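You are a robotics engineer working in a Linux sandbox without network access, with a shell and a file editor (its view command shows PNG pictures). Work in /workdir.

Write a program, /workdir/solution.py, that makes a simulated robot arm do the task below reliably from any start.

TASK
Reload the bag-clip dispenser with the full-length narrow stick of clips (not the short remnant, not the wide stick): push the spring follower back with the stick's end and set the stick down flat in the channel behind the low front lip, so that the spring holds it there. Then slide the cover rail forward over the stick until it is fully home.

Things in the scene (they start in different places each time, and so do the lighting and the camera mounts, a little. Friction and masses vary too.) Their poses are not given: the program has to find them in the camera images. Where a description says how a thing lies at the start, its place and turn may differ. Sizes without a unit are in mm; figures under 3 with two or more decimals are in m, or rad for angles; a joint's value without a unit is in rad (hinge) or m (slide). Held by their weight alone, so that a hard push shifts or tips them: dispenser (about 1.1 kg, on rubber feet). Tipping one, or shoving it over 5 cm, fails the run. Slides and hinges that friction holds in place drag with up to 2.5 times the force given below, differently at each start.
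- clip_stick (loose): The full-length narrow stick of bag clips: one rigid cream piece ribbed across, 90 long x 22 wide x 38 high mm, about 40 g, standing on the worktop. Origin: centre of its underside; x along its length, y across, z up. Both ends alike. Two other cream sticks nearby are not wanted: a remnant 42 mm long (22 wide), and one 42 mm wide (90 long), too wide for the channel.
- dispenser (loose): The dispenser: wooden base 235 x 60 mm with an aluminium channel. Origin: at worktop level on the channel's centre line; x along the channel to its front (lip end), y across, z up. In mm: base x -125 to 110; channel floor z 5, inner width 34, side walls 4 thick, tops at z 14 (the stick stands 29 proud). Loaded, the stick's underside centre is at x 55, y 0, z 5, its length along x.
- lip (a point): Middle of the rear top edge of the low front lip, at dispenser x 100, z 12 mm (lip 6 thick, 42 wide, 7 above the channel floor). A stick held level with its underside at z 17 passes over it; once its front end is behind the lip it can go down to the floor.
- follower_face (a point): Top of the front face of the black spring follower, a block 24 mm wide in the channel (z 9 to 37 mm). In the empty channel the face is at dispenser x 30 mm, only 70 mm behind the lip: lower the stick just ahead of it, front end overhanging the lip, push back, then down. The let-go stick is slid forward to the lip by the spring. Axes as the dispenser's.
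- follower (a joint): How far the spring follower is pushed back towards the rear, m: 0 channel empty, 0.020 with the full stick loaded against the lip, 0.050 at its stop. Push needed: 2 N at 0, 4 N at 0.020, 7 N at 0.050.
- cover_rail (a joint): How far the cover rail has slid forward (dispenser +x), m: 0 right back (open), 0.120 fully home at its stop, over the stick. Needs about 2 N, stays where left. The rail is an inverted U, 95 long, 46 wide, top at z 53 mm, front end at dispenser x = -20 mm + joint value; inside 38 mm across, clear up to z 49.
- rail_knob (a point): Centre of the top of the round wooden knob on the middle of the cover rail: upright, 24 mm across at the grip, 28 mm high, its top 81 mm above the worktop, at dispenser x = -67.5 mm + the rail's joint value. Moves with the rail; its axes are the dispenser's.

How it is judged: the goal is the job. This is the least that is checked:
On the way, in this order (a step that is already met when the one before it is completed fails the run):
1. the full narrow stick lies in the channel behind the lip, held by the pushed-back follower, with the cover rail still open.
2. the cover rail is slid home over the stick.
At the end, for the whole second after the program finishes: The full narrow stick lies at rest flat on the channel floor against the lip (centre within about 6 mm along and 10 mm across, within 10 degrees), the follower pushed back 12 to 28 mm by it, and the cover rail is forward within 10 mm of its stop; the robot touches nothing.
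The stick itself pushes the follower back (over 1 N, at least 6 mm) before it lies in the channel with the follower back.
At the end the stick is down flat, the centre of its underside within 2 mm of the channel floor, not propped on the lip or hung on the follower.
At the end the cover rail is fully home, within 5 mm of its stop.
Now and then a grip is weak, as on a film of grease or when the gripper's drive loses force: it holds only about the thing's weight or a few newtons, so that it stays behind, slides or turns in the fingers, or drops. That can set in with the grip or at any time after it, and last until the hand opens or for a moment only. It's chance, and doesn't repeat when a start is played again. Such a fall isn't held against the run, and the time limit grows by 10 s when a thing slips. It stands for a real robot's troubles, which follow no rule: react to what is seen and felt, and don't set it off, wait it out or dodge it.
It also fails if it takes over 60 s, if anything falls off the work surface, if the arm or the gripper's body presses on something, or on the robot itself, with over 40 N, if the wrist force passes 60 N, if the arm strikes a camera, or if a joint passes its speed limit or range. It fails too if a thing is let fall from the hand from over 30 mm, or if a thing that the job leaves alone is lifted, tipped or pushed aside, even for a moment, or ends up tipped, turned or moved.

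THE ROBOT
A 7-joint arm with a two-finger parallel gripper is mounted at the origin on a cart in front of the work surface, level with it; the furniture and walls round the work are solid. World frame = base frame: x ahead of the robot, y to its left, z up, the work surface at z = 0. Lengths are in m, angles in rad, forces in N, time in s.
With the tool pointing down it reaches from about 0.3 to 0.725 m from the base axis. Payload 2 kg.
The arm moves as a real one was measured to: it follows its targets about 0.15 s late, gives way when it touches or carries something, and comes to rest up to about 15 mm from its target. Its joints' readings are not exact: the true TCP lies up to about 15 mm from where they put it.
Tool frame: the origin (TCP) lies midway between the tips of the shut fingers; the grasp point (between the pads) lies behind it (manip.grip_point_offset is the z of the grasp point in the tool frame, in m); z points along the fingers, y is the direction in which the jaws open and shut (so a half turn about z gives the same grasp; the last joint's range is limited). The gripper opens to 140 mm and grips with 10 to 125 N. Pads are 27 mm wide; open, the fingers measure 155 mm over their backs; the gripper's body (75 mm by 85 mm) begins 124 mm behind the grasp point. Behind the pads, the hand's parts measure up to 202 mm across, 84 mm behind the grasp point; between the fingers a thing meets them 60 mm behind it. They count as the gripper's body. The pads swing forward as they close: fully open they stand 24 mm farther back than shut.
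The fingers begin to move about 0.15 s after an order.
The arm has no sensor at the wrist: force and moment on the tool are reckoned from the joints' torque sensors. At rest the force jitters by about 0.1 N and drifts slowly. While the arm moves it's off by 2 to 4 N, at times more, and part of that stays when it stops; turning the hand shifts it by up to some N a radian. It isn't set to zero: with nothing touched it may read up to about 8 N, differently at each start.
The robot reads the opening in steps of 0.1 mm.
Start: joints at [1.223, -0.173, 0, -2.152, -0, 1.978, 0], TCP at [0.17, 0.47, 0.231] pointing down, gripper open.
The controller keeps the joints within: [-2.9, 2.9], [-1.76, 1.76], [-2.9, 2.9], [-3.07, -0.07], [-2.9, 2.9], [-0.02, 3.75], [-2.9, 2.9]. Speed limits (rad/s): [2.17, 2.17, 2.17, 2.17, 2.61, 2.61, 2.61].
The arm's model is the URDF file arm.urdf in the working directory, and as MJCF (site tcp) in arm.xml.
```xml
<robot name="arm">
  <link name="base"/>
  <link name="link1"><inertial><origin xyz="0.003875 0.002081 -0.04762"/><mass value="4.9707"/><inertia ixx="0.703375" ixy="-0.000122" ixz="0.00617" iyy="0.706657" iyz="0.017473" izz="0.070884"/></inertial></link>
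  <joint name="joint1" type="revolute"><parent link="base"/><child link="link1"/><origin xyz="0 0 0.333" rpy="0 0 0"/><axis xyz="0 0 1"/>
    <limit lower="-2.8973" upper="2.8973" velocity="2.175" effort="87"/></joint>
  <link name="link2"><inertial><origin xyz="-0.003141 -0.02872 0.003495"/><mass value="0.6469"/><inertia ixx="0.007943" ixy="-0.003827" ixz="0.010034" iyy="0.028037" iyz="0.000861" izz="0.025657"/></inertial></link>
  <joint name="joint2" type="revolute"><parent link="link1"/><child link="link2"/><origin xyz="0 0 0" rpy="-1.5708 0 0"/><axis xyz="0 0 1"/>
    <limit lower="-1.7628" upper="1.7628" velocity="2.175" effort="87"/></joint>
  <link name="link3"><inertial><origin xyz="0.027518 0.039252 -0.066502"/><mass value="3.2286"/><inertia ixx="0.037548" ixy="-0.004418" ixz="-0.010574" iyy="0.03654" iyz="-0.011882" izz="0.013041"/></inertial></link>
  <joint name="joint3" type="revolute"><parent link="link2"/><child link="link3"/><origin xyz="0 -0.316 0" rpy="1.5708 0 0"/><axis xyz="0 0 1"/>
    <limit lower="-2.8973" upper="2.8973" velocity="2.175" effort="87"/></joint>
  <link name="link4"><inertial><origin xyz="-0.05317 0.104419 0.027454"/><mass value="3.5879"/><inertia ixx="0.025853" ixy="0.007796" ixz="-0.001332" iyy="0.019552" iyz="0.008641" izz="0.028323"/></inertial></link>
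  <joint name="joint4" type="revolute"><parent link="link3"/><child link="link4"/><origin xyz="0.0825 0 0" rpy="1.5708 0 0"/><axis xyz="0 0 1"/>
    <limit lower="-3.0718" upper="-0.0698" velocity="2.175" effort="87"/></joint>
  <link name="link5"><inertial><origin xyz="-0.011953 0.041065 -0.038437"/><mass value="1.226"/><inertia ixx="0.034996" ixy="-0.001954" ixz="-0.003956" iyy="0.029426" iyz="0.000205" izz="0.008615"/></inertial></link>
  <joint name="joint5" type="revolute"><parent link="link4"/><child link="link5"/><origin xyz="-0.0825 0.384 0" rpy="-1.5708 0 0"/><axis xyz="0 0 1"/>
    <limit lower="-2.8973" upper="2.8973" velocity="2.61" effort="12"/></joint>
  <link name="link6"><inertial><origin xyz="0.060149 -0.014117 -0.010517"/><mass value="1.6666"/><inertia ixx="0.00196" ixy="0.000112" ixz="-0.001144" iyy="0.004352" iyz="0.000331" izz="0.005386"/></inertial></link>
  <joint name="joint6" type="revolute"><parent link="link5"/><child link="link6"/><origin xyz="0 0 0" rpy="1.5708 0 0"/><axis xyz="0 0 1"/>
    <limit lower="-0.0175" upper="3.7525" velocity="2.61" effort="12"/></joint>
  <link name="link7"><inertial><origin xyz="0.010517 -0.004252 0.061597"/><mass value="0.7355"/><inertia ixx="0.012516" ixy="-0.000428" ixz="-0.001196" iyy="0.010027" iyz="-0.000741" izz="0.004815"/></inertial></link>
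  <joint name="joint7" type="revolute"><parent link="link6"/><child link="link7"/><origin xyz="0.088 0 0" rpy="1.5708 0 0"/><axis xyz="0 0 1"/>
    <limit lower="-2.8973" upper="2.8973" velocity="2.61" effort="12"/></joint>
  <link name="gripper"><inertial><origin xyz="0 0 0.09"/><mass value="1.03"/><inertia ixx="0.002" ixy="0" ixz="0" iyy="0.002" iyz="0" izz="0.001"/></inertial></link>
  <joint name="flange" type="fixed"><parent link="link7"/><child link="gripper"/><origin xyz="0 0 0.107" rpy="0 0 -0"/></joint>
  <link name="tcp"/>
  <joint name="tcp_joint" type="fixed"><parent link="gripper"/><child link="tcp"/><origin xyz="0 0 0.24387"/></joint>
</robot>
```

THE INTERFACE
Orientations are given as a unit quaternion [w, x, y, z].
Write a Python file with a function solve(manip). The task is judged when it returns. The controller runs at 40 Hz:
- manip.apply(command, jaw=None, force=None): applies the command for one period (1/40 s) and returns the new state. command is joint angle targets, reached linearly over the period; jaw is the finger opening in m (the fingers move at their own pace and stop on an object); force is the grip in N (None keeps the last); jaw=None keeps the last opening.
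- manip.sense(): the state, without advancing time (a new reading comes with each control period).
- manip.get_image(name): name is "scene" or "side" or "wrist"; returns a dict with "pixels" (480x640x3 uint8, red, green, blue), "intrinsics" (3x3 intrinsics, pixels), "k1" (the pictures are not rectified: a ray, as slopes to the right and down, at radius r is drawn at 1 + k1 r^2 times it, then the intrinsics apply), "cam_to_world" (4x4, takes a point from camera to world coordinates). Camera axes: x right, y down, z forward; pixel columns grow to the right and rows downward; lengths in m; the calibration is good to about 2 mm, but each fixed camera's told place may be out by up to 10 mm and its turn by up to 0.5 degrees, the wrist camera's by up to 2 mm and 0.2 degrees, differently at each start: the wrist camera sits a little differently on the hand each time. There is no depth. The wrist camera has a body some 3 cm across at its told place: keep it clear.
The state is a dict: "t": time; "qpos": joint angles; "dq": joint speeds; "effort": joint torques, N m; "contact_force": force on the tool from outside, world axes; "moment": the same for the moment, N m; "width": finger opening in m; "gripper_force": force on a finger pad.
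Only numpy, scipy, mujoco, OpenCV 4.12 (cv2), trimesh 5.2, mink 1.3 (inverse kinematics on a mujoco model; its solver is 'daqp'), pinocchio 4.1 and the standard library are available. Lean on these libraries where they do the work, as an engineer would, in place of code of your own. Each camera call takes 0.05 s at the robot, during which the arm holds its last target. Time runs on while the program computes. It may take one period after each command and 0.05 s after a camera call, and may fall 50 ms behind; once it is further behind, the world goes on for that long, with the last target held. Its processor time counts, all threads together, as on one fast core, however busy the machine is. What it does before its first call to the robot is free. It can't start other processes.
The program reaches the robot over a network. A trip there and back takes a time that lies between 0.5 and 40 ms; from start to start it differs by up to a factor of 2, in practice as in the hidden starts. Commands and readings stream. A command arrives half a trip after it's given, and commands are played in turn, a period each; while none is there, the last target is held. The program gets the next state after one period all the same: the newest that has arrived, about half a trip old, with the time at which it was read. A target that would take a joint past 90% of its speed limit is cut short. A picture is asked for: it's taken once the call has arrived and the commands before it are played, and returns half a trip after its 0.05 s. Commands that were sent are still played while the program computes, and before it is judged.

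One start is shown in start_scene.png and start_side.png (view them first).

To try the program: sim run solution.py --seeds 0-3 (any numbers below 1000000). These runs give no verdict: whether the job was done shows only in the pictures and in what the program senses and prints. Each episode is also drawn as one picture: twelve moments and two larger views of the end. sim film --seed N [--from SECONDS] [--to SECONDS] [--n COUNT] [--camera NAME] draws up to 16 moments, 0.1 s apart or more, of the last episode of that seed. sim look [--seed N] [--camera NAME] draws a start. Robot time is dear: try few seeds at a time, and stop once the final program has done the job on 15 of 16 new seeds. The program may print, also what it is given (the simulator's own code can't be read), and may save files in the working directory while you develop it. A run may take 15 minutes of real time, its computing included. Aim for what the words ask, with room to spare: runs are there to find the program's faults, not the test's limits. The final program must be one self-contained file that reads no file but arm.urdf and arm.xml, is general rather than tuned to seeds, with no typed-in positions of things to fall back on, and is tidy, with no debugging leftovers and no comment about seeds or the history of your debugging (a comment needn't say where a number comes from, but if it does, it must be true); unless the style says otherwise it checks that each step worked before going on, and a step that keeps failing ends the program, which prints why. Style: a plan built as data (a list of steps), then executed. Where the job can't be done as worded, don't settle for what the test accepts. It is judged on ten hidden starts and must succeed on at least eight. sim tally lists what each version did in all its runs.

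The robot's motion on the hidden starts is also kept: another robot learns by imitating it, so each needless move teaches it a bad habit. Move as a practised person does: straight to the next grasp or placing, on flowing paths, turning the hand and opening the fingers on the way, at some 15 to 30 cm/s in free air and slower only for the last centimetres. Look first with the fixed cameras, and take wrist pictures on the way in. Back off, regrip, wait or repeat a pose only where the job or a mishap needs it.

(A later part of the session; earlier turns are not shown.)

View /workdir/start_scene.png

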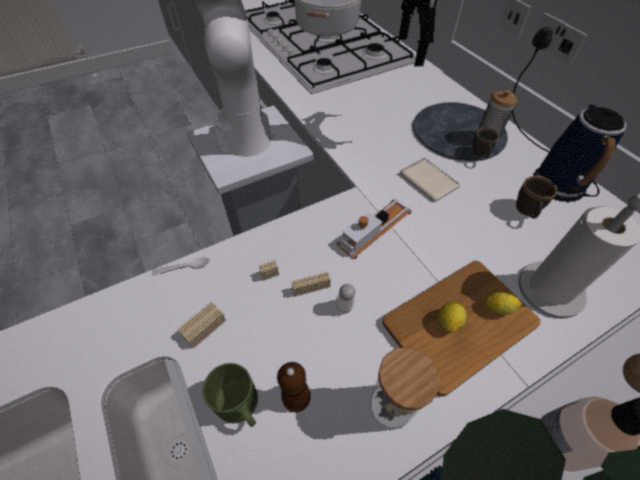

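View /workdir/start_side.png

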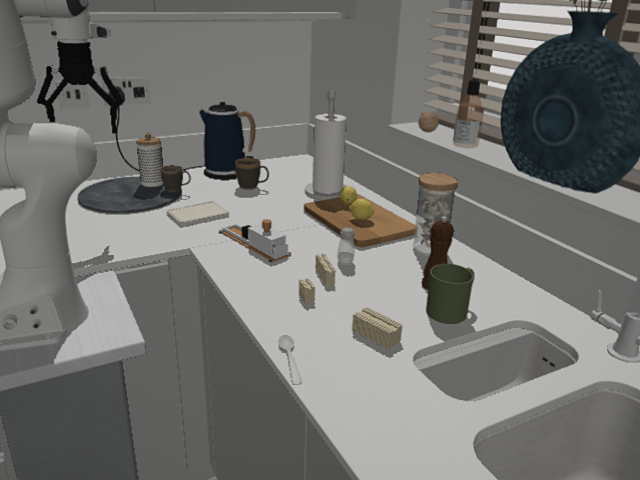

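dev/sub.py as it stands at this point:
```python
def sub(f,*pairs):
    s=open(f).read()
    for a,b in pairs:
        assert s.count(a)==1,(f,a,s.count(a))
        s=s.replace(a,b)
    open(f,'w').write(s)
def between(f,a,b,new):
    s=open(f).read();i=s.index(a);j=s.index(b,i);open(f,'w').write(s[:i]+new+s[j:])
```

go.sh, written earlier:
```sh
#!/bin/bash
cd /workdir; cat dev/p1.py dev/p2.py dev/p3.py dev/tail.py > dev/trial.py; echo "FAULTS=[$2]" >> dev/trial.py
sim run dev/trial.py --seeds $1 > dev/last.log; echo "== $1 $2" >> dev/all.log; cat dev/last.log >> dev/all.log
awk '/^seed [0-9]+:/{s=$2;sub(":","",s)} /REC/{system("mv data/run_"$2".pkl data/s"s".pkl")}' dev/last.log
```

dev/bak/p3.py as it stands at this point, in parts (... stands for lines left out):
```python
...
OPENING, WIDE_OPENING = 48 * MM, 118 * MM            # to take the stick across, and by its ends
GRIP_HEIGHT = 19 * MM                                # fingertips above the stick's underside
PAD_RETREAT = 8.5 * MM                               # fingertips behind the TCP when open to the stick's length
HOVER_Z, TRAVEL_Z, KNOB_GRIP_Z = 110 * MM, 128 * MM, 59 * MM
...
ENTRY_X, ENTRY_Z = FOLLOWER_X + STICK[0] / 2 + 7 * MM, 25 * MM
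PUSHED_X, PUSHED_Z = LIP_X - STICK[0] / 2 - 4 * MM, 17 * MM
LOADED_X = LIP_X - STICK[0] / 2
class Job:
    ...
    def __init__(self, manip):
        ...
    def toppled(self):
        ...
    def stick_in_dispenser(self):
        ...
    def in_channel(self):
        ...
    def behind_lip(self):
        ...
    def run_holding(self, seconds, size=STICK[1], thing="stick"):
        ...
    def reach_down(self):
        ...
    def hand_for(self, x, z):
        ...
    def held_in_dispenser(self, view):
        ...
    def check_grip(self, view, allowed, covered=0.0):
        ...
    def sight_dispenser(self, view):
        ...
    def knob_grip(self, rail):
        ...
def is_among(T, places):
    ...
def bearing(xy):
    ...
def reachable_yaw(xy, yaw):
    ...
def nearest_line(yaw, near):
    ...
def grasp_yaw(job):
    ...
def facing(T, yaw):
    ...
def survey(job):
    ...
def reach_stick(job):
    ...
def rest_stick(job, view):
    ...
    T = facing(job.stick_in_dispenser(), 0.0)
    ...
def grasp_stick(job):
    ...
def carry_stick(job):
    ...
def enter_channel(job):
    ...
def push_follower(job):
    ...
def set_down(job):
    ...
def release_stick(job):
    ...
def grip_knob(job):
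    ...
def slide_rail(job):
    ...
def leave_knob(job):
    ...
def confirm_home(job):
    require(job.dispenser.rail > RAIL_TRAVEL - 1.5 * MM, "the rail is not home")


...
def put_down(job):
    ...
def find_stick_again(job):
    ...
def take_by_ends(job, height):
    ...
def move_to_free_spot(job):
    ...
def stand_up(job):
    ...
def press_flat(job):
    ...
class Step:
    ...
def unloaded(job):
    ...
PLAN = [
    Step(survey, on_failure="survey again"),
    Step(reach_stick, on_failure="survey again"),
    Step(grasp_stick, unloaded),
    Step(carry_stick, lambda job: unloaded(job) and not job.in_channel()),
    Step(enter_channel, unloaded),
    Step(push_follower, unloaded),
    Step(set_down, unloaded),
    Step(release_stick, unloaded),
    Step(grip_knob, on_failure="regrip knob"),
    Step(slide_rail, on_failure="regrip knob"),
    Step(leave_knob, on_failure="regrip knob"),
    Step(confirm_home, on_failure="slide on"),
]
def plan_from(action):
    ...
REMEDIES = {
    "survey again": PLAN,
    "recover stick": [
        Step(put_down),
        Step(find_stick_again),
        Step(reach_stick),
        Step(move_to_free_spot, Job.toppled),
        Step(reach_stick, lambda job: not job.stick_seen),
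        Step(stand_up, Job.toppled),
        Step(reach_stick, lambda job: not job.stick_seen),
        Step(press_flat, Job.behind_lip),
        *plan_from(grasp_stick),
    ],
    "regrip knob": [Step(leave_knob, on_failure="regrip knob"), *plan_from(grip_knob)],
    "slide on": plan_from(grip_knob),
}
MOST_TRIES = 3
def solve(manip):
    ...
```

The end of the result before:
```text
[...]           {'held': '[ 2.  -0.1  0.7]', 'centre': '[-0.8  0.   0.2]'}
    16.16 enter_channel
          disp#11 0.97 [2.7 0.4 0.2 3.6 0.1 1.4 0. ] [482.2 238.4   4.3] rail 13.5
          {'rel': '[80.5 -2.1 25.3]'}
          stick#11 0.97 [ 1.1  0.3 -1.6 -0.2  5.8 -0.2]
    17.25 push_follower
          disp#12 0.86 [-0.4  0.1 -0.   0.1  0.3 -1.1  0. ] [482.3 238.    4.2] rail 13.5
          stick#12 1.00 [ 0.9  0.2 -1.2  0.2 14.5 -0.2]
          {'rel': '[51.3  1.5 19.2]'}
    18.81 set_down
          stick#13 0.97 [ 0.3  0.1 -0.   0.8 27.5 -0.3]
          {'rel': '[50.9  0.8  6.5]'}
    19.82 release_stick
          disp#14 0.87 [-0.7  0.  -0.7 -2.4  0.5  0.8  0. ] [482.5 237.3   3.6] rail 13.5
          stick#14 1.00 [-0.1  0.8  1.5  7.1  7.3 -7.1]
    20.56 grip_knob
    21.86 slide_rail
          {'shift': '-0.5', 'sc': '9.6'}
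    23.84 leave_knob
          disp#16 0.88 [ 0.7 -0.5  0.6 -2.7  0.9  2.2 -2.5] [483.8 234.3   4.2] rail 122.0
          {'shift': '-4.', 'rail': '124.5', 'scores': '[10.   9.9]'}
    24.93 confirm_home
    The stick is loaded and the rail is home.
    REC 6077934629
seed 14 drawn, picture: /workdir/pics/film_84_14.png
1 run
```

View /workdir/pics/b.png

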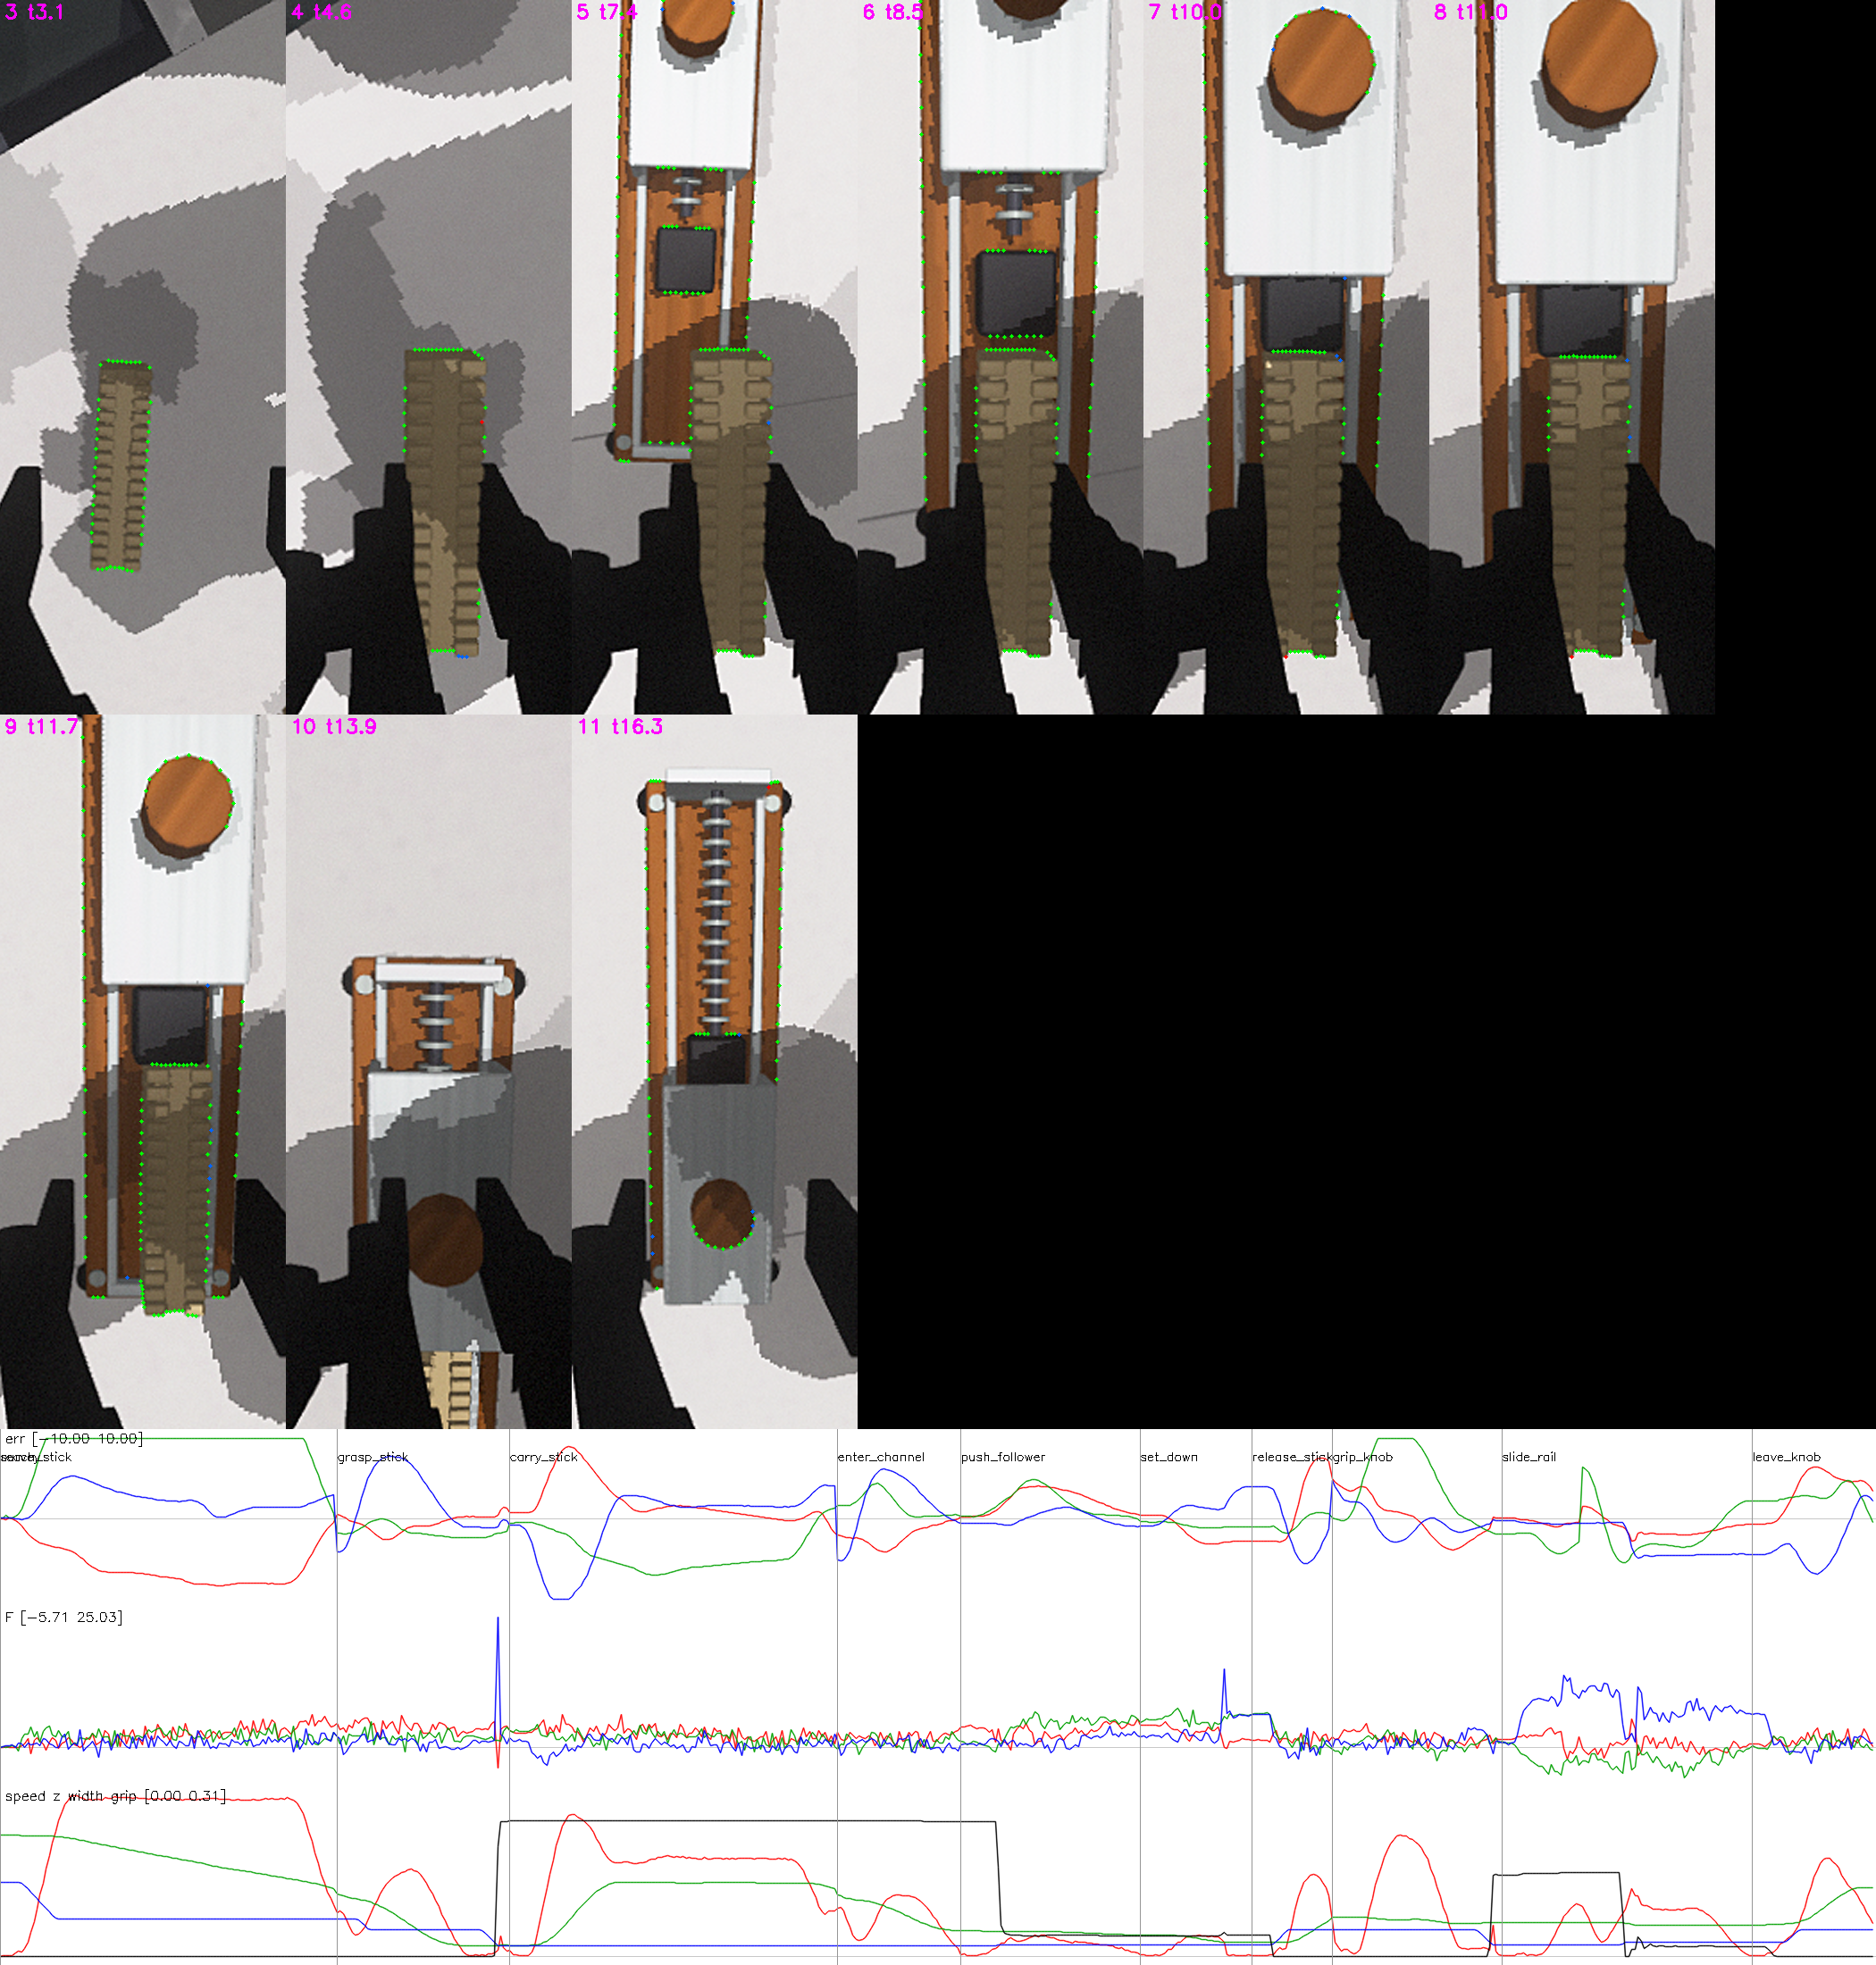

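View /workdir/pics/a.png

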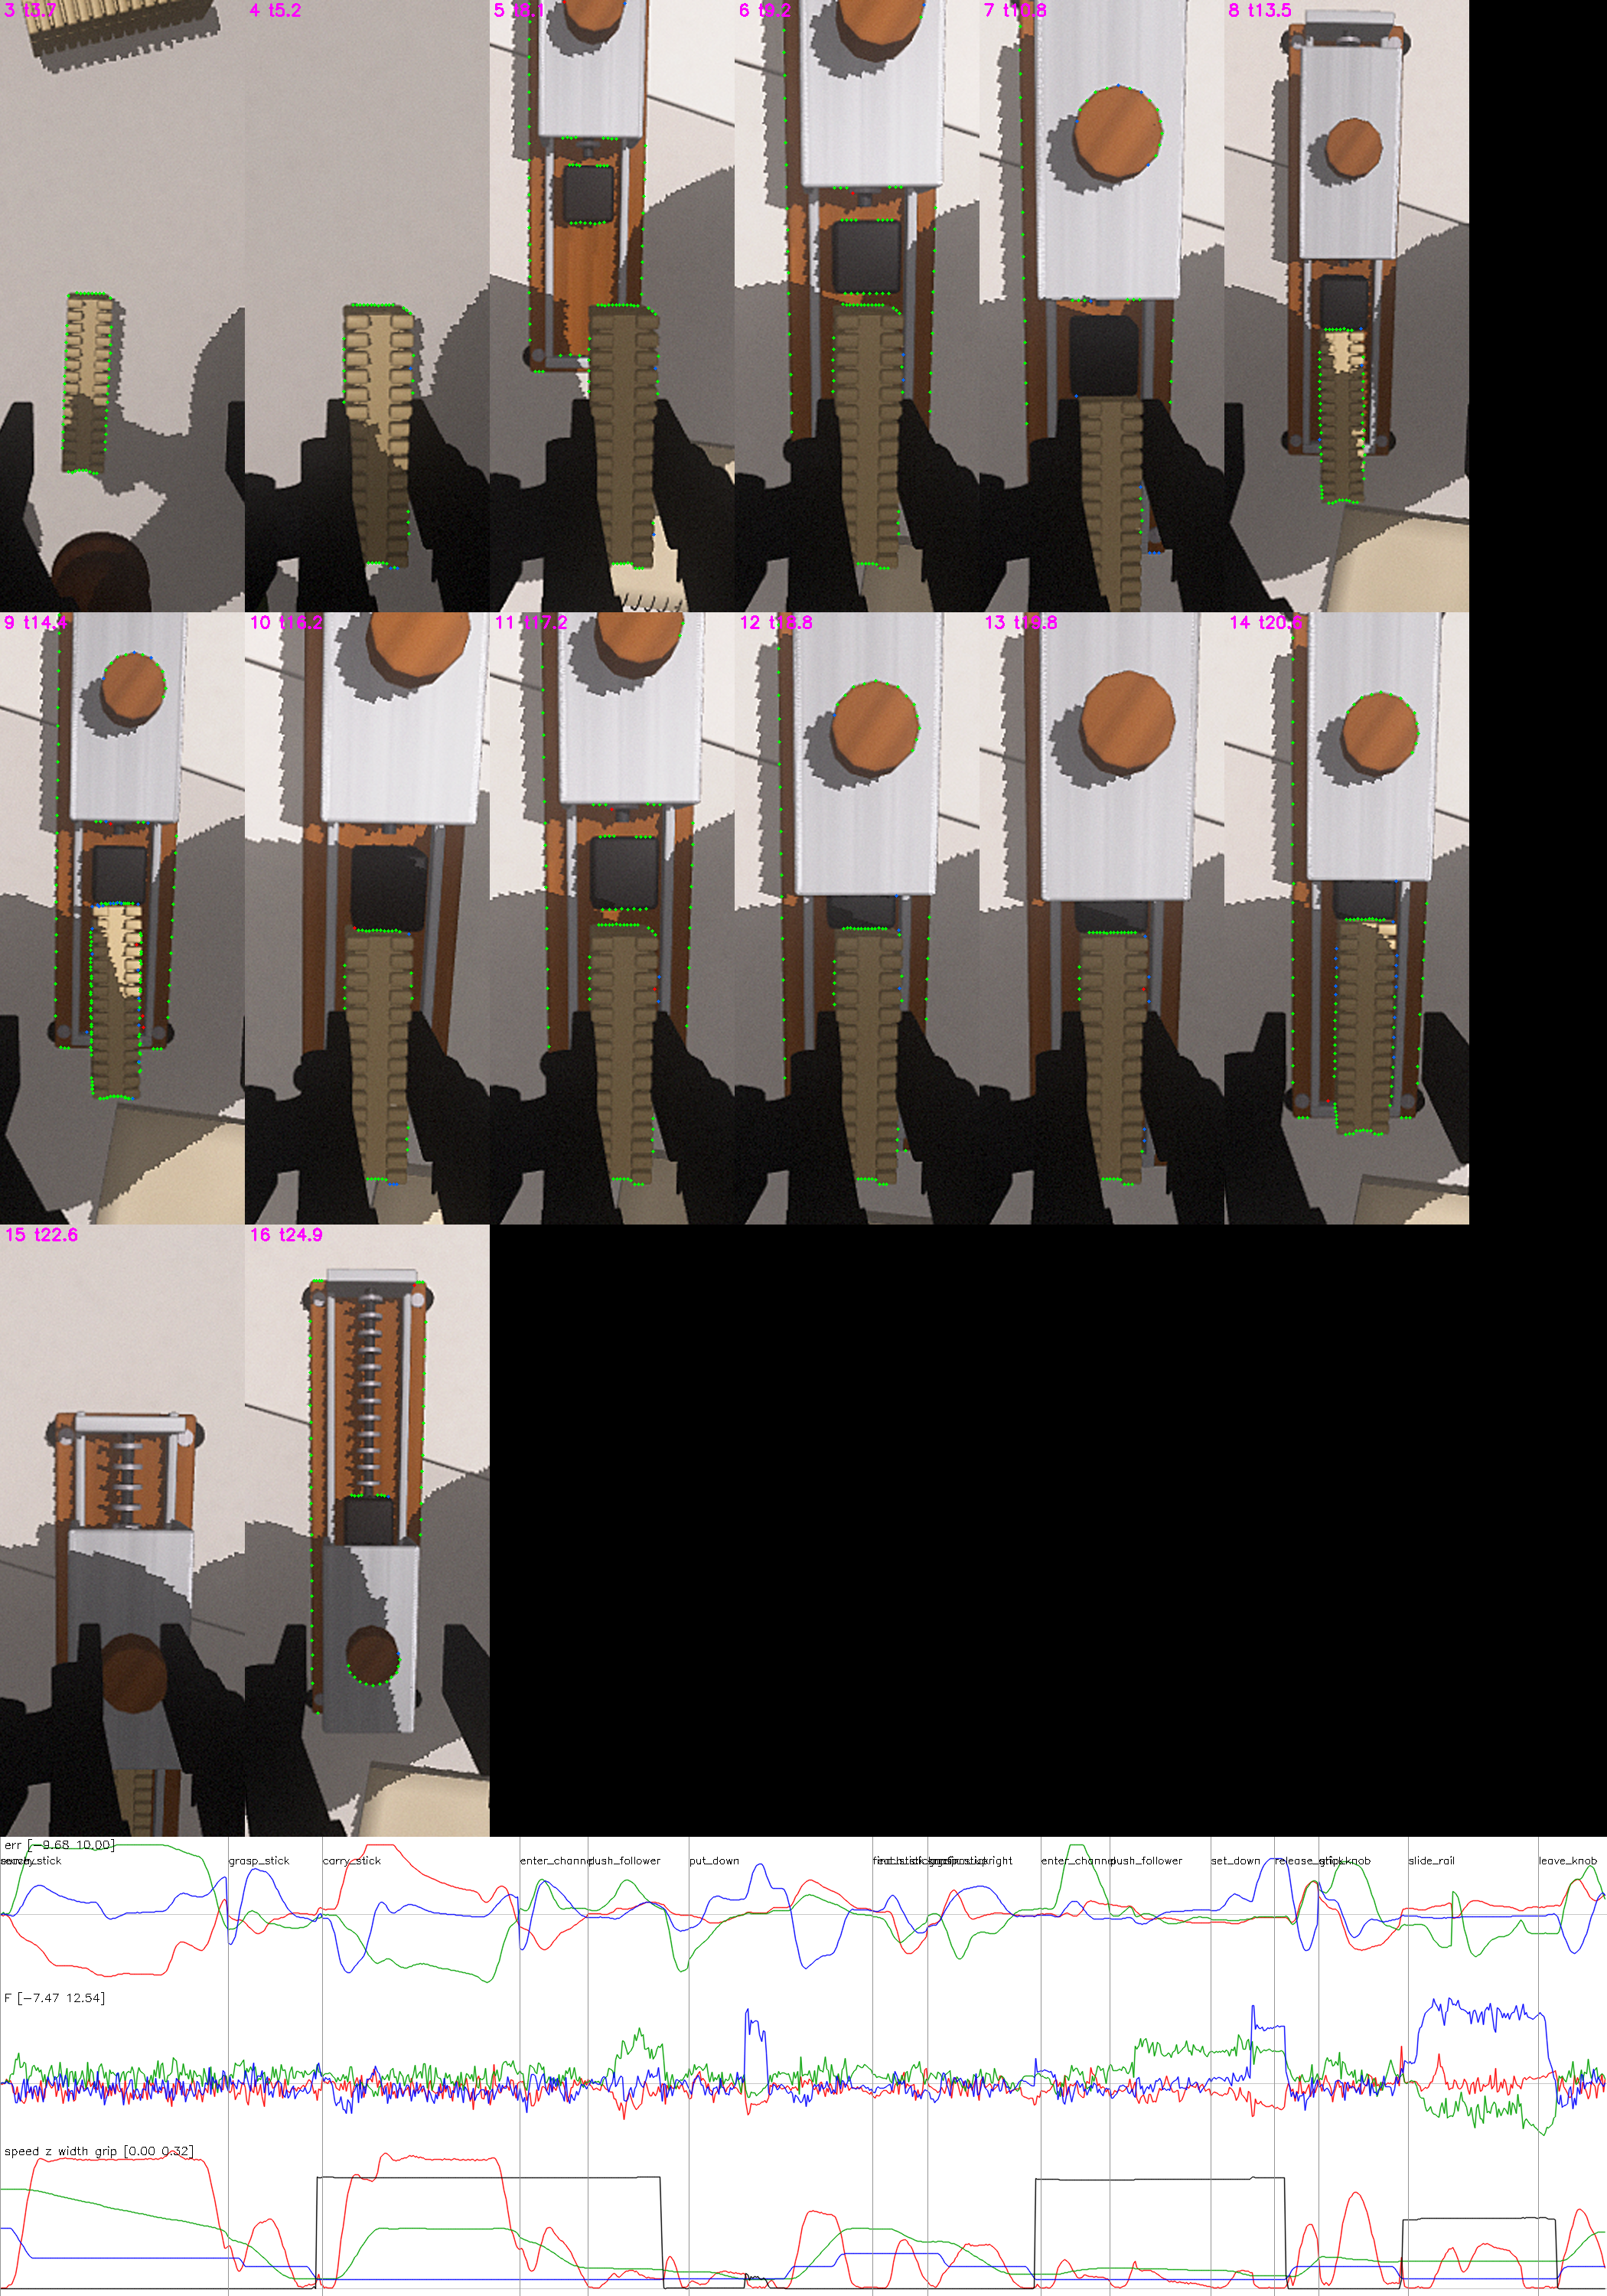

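```bash
cd /workdir/dev && python - <<'E'
from sub import *
sub('p3.py',("RAIL_TRAVEL - 1.5 * MM","RAIL_TRAVEL - 0.5 * MM"))
E
./go.sh 15 "('set_down',0.1,10,0.0225),('slide_rail',0.9,10,0.048)"; cat last.log;./go.sh 16 "('enter_channel',0.1,0.3,0.03)"; cat last.log; ./go.sh 17 "('carry_stick',2.0,0.3,0.03)"; cat last.log; python show.py p 15 16 17
```

View /workdir/pics/a.png

```text
seed 15: ran (27.25 s, 0.05 s of it while the program computed)
  peaks (forces smoothed over 0.04 s; joint_speed as a share of its limit): {'wrist_N': 14.71, 'joint_speed': 0.34}
  printed:
    0.07 survey
    0.28 reach_stick
          stick#3 1.00 [ -1.    0.2   2.3 -18.3   1.   -0.4]
    3.37 grasp_stick
          stick#4 0.97 [ 3.8 -2.1  2.4  0.3  0.3  0.2]
          {'held': '[ 3.9 -2.1  2.6]', 'centre': '[0.1 0.  0.2]'}
    4.83 carry_stick
          disp#5 1.00 [ -2.7   1.9   4.   16.3   0.1 -14.8  -0.9] [454.6 219.9   4. ] rail 3.1
          stick#5 0.97 [ 0.2 -0.   0.5 -0.1 20.4  0.4]
    7.36 enter_channel
          disp#6 0.98 [ 1.4  1.7 -0.1  6.2  0.   0.4  0. ] [453.5 221.9   3.9] rail 3.1
          {'rel': '[81.2 -1.7 25.6]'}
          stick#6 0.97 [ 0.2  0.   0.5 -0.3 23.8  0.1]
    8.44 push_follower
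          disp#7 0.86 [-0.3  0.4  0.9 -0.3  0.1 -6.1 -0. ] [453.  221.8   4.8] rail 3.1
          stick#7 0.94 [ 1.6  0.   1.4 -0.3 10.1  0.2]
          {'rel': '[51.6 -0.6 16.7]'}
    10.05 set_down
          stick#8 1.00 [ 12.5   0.3   5.8   0.5 -25.8  -0.1]
    set_down failed: the stick slid in the fingers. Next: recover stick.
    11.03 put_down
    13.13 find_stick_again
          stick#9 1.00 [  0.5  -0.3  -5.7   1.9 -61.2   7.4]
    13.22 reach_stick
          stick#10 1.00 [  0.5  -0.2  -6.1   2.4 -48.4  11.9]
          disp#10 0.91 [-1.1 -2.2 -0.3 -3.2  0.8 -1.8  0. ] [454.6 220.    4.5] rail 3.1
          {'ribbing': '[10.9  0.3 10. ]'}
          stick#10 1.00 [-1.2 -0.3  0.1 10.7 -1.5  9.8]
    14.10 confirm_upright
    14.10 press_flat
          {'above': '1.4'}
          disp#11 0.89 [ 0.6  1.3  0.5  2.1 -0.7 -0.1 -0. ] [453.5 221.    5. ] rail 3.1
          stick#11 0.92 [-0.   0.6  0.5  7.7 -3.6  5.7]
    17.06 grip_knob
    18.43 slide_rail
          {'shift': '1.5', 'sc': '10.'}
    20.54 leave_knob
          disp#13 0.99 [ 1.1 -1.1 -0.5 -3.6 -0.8  2.5 -1.6] [453.7 218.4   4.5] rail 60.4
          {'shift': '-3.5', 'rail': '62.', 'scores': '[10. 10.]'}
    21.62 confirm_home
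    confirm_home failed: the rail is not home. Next: slide on.
    21.90 grip_knob
    23.48 slide_rail
    24.85 leave_knob
          disp#14 0.89 [ 1.1 -0.1 -0.6 -0.8  0.3 -0.6 -2.9] [453.8 218.4   4. ] rail 121.1
          {'shift': '-1.', 'rail': '124.', 'scores': '[10. 10.]'}
    25.93 confirm_home
    The stick is loaded and the rail is home.
    REC 6165577990
seed 15 drawn, picture: /workdir/pics/film_85_15.png
1 run
seed 16: ran (41.19 s, 0.1 s of it while the program computed)
  peaks (forces smoothed over 0.04 s; joint_speed as a share of its limit): {'wrist_N': 13.14, 'joint_speed': 0.52}
  printed:
    0.07 survey
    0.28 reach_stick
          stick#3 1.00 [ 1.8 -0.   2.5 17.3 -0.9  0.3]
    3.03 grasp_stick
          stick#4 0.97 [-0.3 -0.6  1.5 -1.5  0.3 -0.1]
          {'held': '[-1.5 -0.6  1.6]', 'centre': '[-1.2  0.   0.1]'}
    4.49 carry_stick
          disp#5 0.98 [-1.8  1.7  5.  29.   0.1 -1.   4.3] [645.1 133.2   5. ] rail 8.3
          stick#5 0.95 [-0.1  0.   0.6 -0.4  3.4 -0.1]
    6.97 enter_channel
    enter_channel failed: the stick slipped out of the fingers. Next: recover stick.
    7.92 put_down
    9.20 find_stick_again
          stick#6 0.95 [  1.3  -2.9   1.4 -30.5  -5.7  77.5]
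    9.28 reach_stick
          stick#7 0.97 [  0.1  -4.9   0.9 -14.3  -6.7  55.1]
          disp#7 0.96 [-1.2 -0.9  1.2 -3.7  1.8 -8.8 -0. ] [645.8 131.9   6.2] rail 8.3
          {'seam': '[4.  0.3]'}
    11.04 move_to_free_spot
          {'grip': '[90.  0. 28.]', 'block': '[0. 0. 0. 0. 0. 0. 0. 0.]'}
    16.97 reach_stick
          stick#8 0.97 [  0.5 -10.1   2.   -4.7  22.1 -57.5]
          {'seam': '[7.2 0.9]'}
    17.85 stand_up
          stick#9 0.92 [-7.5 -5.8 -4.3 -1.   8.2 -4.5]
    25.41 reach_stick
          stick#10 1.00 [  1.3   0.2  -8.3   9.9 -54.7   8.2]
          {'ribbing': '[5.2 0.9 5.3]'}
    27.32 confirm_upright
    27.32 grasp_stick
          stick#11 0.95 [ 1.9 -0.6 -1.5  0.8 -0.   0.2]
          {'held': '[ 0.5 -0.6 -1.3]', 'centre': '[-1.4 -0.   0.2]'}
    29.12 carry_stick
          disp#12 1.00 [ 1.5  0.7  0.8  2.4  1.1 -6.4 -0. ] [645.3 133.4   7. ] rail 8.3
          stick#12 0.95 [ 0.   0.1 -0.2  0.1  5.9 -0.5]
    30.95 enter_channel
          disp#13 0.98 [ 2.3  0.6 -0.3  4.7  0.3  0.6  0. ] [645.  135.8   6.7] rail 8.3
          {'rel': '[79.9 -0.7 26.2]'}
          stick#13 0.97 [-0.   0.1 -0.  -0.3  4.2 -0.5]
    32.03 push_follower
          disp#14 0.86 [-0.3  0.1  0.2 -0.2  0.1 -3.7 -0. ] [644.9 135.5   6.9] rail 8.3
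          stick#14 0.97 [-0.3  0.   1.1  0.1 29.6 -0.6]
          {'rel': '[51.7 -0.3 17.5]'}
    33.62 set_down
          stick#15 0.97 [-0.9 -0.1  1.5 -0.3  6.   0. ]
          {'rel': '[49.7  3.7  4.9]'}
    34.62 release_stick
          disp#16 0.87 [-0.6 -0.  -1.1 -0.6  1.2 -0.4  0. ] [644.8 134.9   5.8] rail 8.3
          stick#16 1.00 [ 0.2  2.8  0.4 11.2  4.2 -0.9]
    35.36 grip_knob
    36.68 slide_rail
          {'shift': '-0.5', 'sc': '9.8'}
    38.74 leave_knob
          disp#18 0.88 [ 1.4 -0.6  0.3 -2.9  0.8  2.7 -3.3] [644.9 131.8   6.2] rail 122.2
          {'shift': '-4.5', 'rail': '125.5', 'scores': '[10. 10.]'}
    39.83 confirm_home
    The stick is loaded and the rail is home.
    REC 6232332313
seed 16 drawn, picture: /workdir/pics/film_86_16.png
1 run
seed 17: ran (44.53 s, 0.15 s of it while the program computed)
  peaks (forces smoothed over 0.04 s; joint_speed as a share of its limit): {'wrist_N': 11.95, 'joint_speed': 0.54}
  printed:
    0.07 survey
    0.28 reach_stick
          stick#3 1.00 [  1.3  -0.    3.6 -17.6  -1.1   0.6]
    3.71 grasp_stick
          stick#4 0.97 [ 1.1 -0.6  1.3  1.1  0.2 -0.2]
          {'held': '[ 0.3 -0.6  0.9]', 'centre': '[-0.8 -0.  -0.4]'}
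    5.16 carry_stick
    carry_stick failed: the stick slipped out of the fingers. Next: recover stick.
    7.98 put_down
    9.13 find_stick_again
          stick#5 0.97 [ -0.7   4.1   0.4 -28.   -1.6 -45.5]
    9.21 reach_stick
          stick#6 0.99 [  -0.6    4.4   -1.3    0.2    0.6 -102. ]
          disp#6 0.89 [   1.4   -9.7    8.8 -131.3    1.1   -5.     9.9] [570.2  49.2   8.8] rail 13.9
          {'seam': '[7.  0.3]'}
    11.14 move_to_free_spot
          {'grip': '[38.  0. 28.]', 'block': '[7.6 0.  0.  0.  7.6 0.  0.  0. ]'}
    18.62 reach_stick
          stick#7 1.00 [-0.1 -8.4 -1.4 41.  11.7 21.4]
          {'seam': '[1.3 4.3]'}
    20.52 stand_up
          stick#8 0.88 [-6.4  4.1  3.2 10.3  7.7  2. ]
    28.76 reach_stick
          stick#9 1.00 [  1.7  -0.2  -9.   26.9 -14.3 -18.2]
          {'ribbing': '[ 9.1  0.7 12.1]'}
    30.68 confirm_upright
    30.68 grasp_stick
          stick#10 1.00 [ 1.  -0.6 -0.1 -0.5 -0.  -0.7]
          {'held': '[-0.3 -0.6 -0.3]', 'centre': '[-1.4  0.  -0.2]'}
    32.49 carry_stick
          disp#11 0.97 [-0.3 -1.4  0.2 -3.1 -0.1 -5.6 -0. ] [571.5  48.8   9. ] rail 13.9
          stick#11 0.95 [-0.2 -0.   0.3  0.4 -3.5 -1.1]
    34.35 enter_channel
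          disp#12 0.87 [ 2.8  0.2 -1.7  3.  -0.2 -2.1 -0. ] [571.7  51.6   7.3] rail 13.9
          {'rel': '[79.4 -0.6 28. ]'}
          stick#12 0.97 [ 0.1  0.  -0.   0.  10.5 -0.8]
    35.43 push_follower
          disp#13 0.85 [-1.   0.1 -0.6  1.5 -0.  -2.  -0. ] [571.4  50.6   6.6] rail 13.9
          stick#13 0.97 [-0.9 -0.2  2.   0.4 20.  -0.3]
          {'rel': '[52.2  0.2 18.9]'}
    37.03 set_down
          stick#14 1.00 [-1.  -0.1  1.8 -0.1 12.7 -0.2]
          {'rel': '[50.7  2.1  3.9]'}
    38.06 release_stick
          disp#15 0.88 [-0.4  0.  -0.3 -0.6  0.1 -0.7  0. ] [571.4  50.2   6.3] rail 13.9
          stick#15 1.00 [ 0.9  2.  -0.9 14.9  3.8 -0. ]
    38.79 grip_knob
    40.07 slide_rail
          {'shift': '-0.5', 'sc': '10.'}
    42.05 leave_knob
          disp#17 0.88 [ 1.6 -0.5  0.1 -2.   1.3  3.7 -3.3] [571.6  47.8   6.4] rail 121.7
          {'shift': '-4.', 'rail': '125.', 'scores': '[10. 10.]'}
    43.12 confirm_home
    The stick is loaded and the rail is home.
    REC 6303982232
seed 17 drawn, picture: /workdir/pics/film_87_17.png
1 run
```

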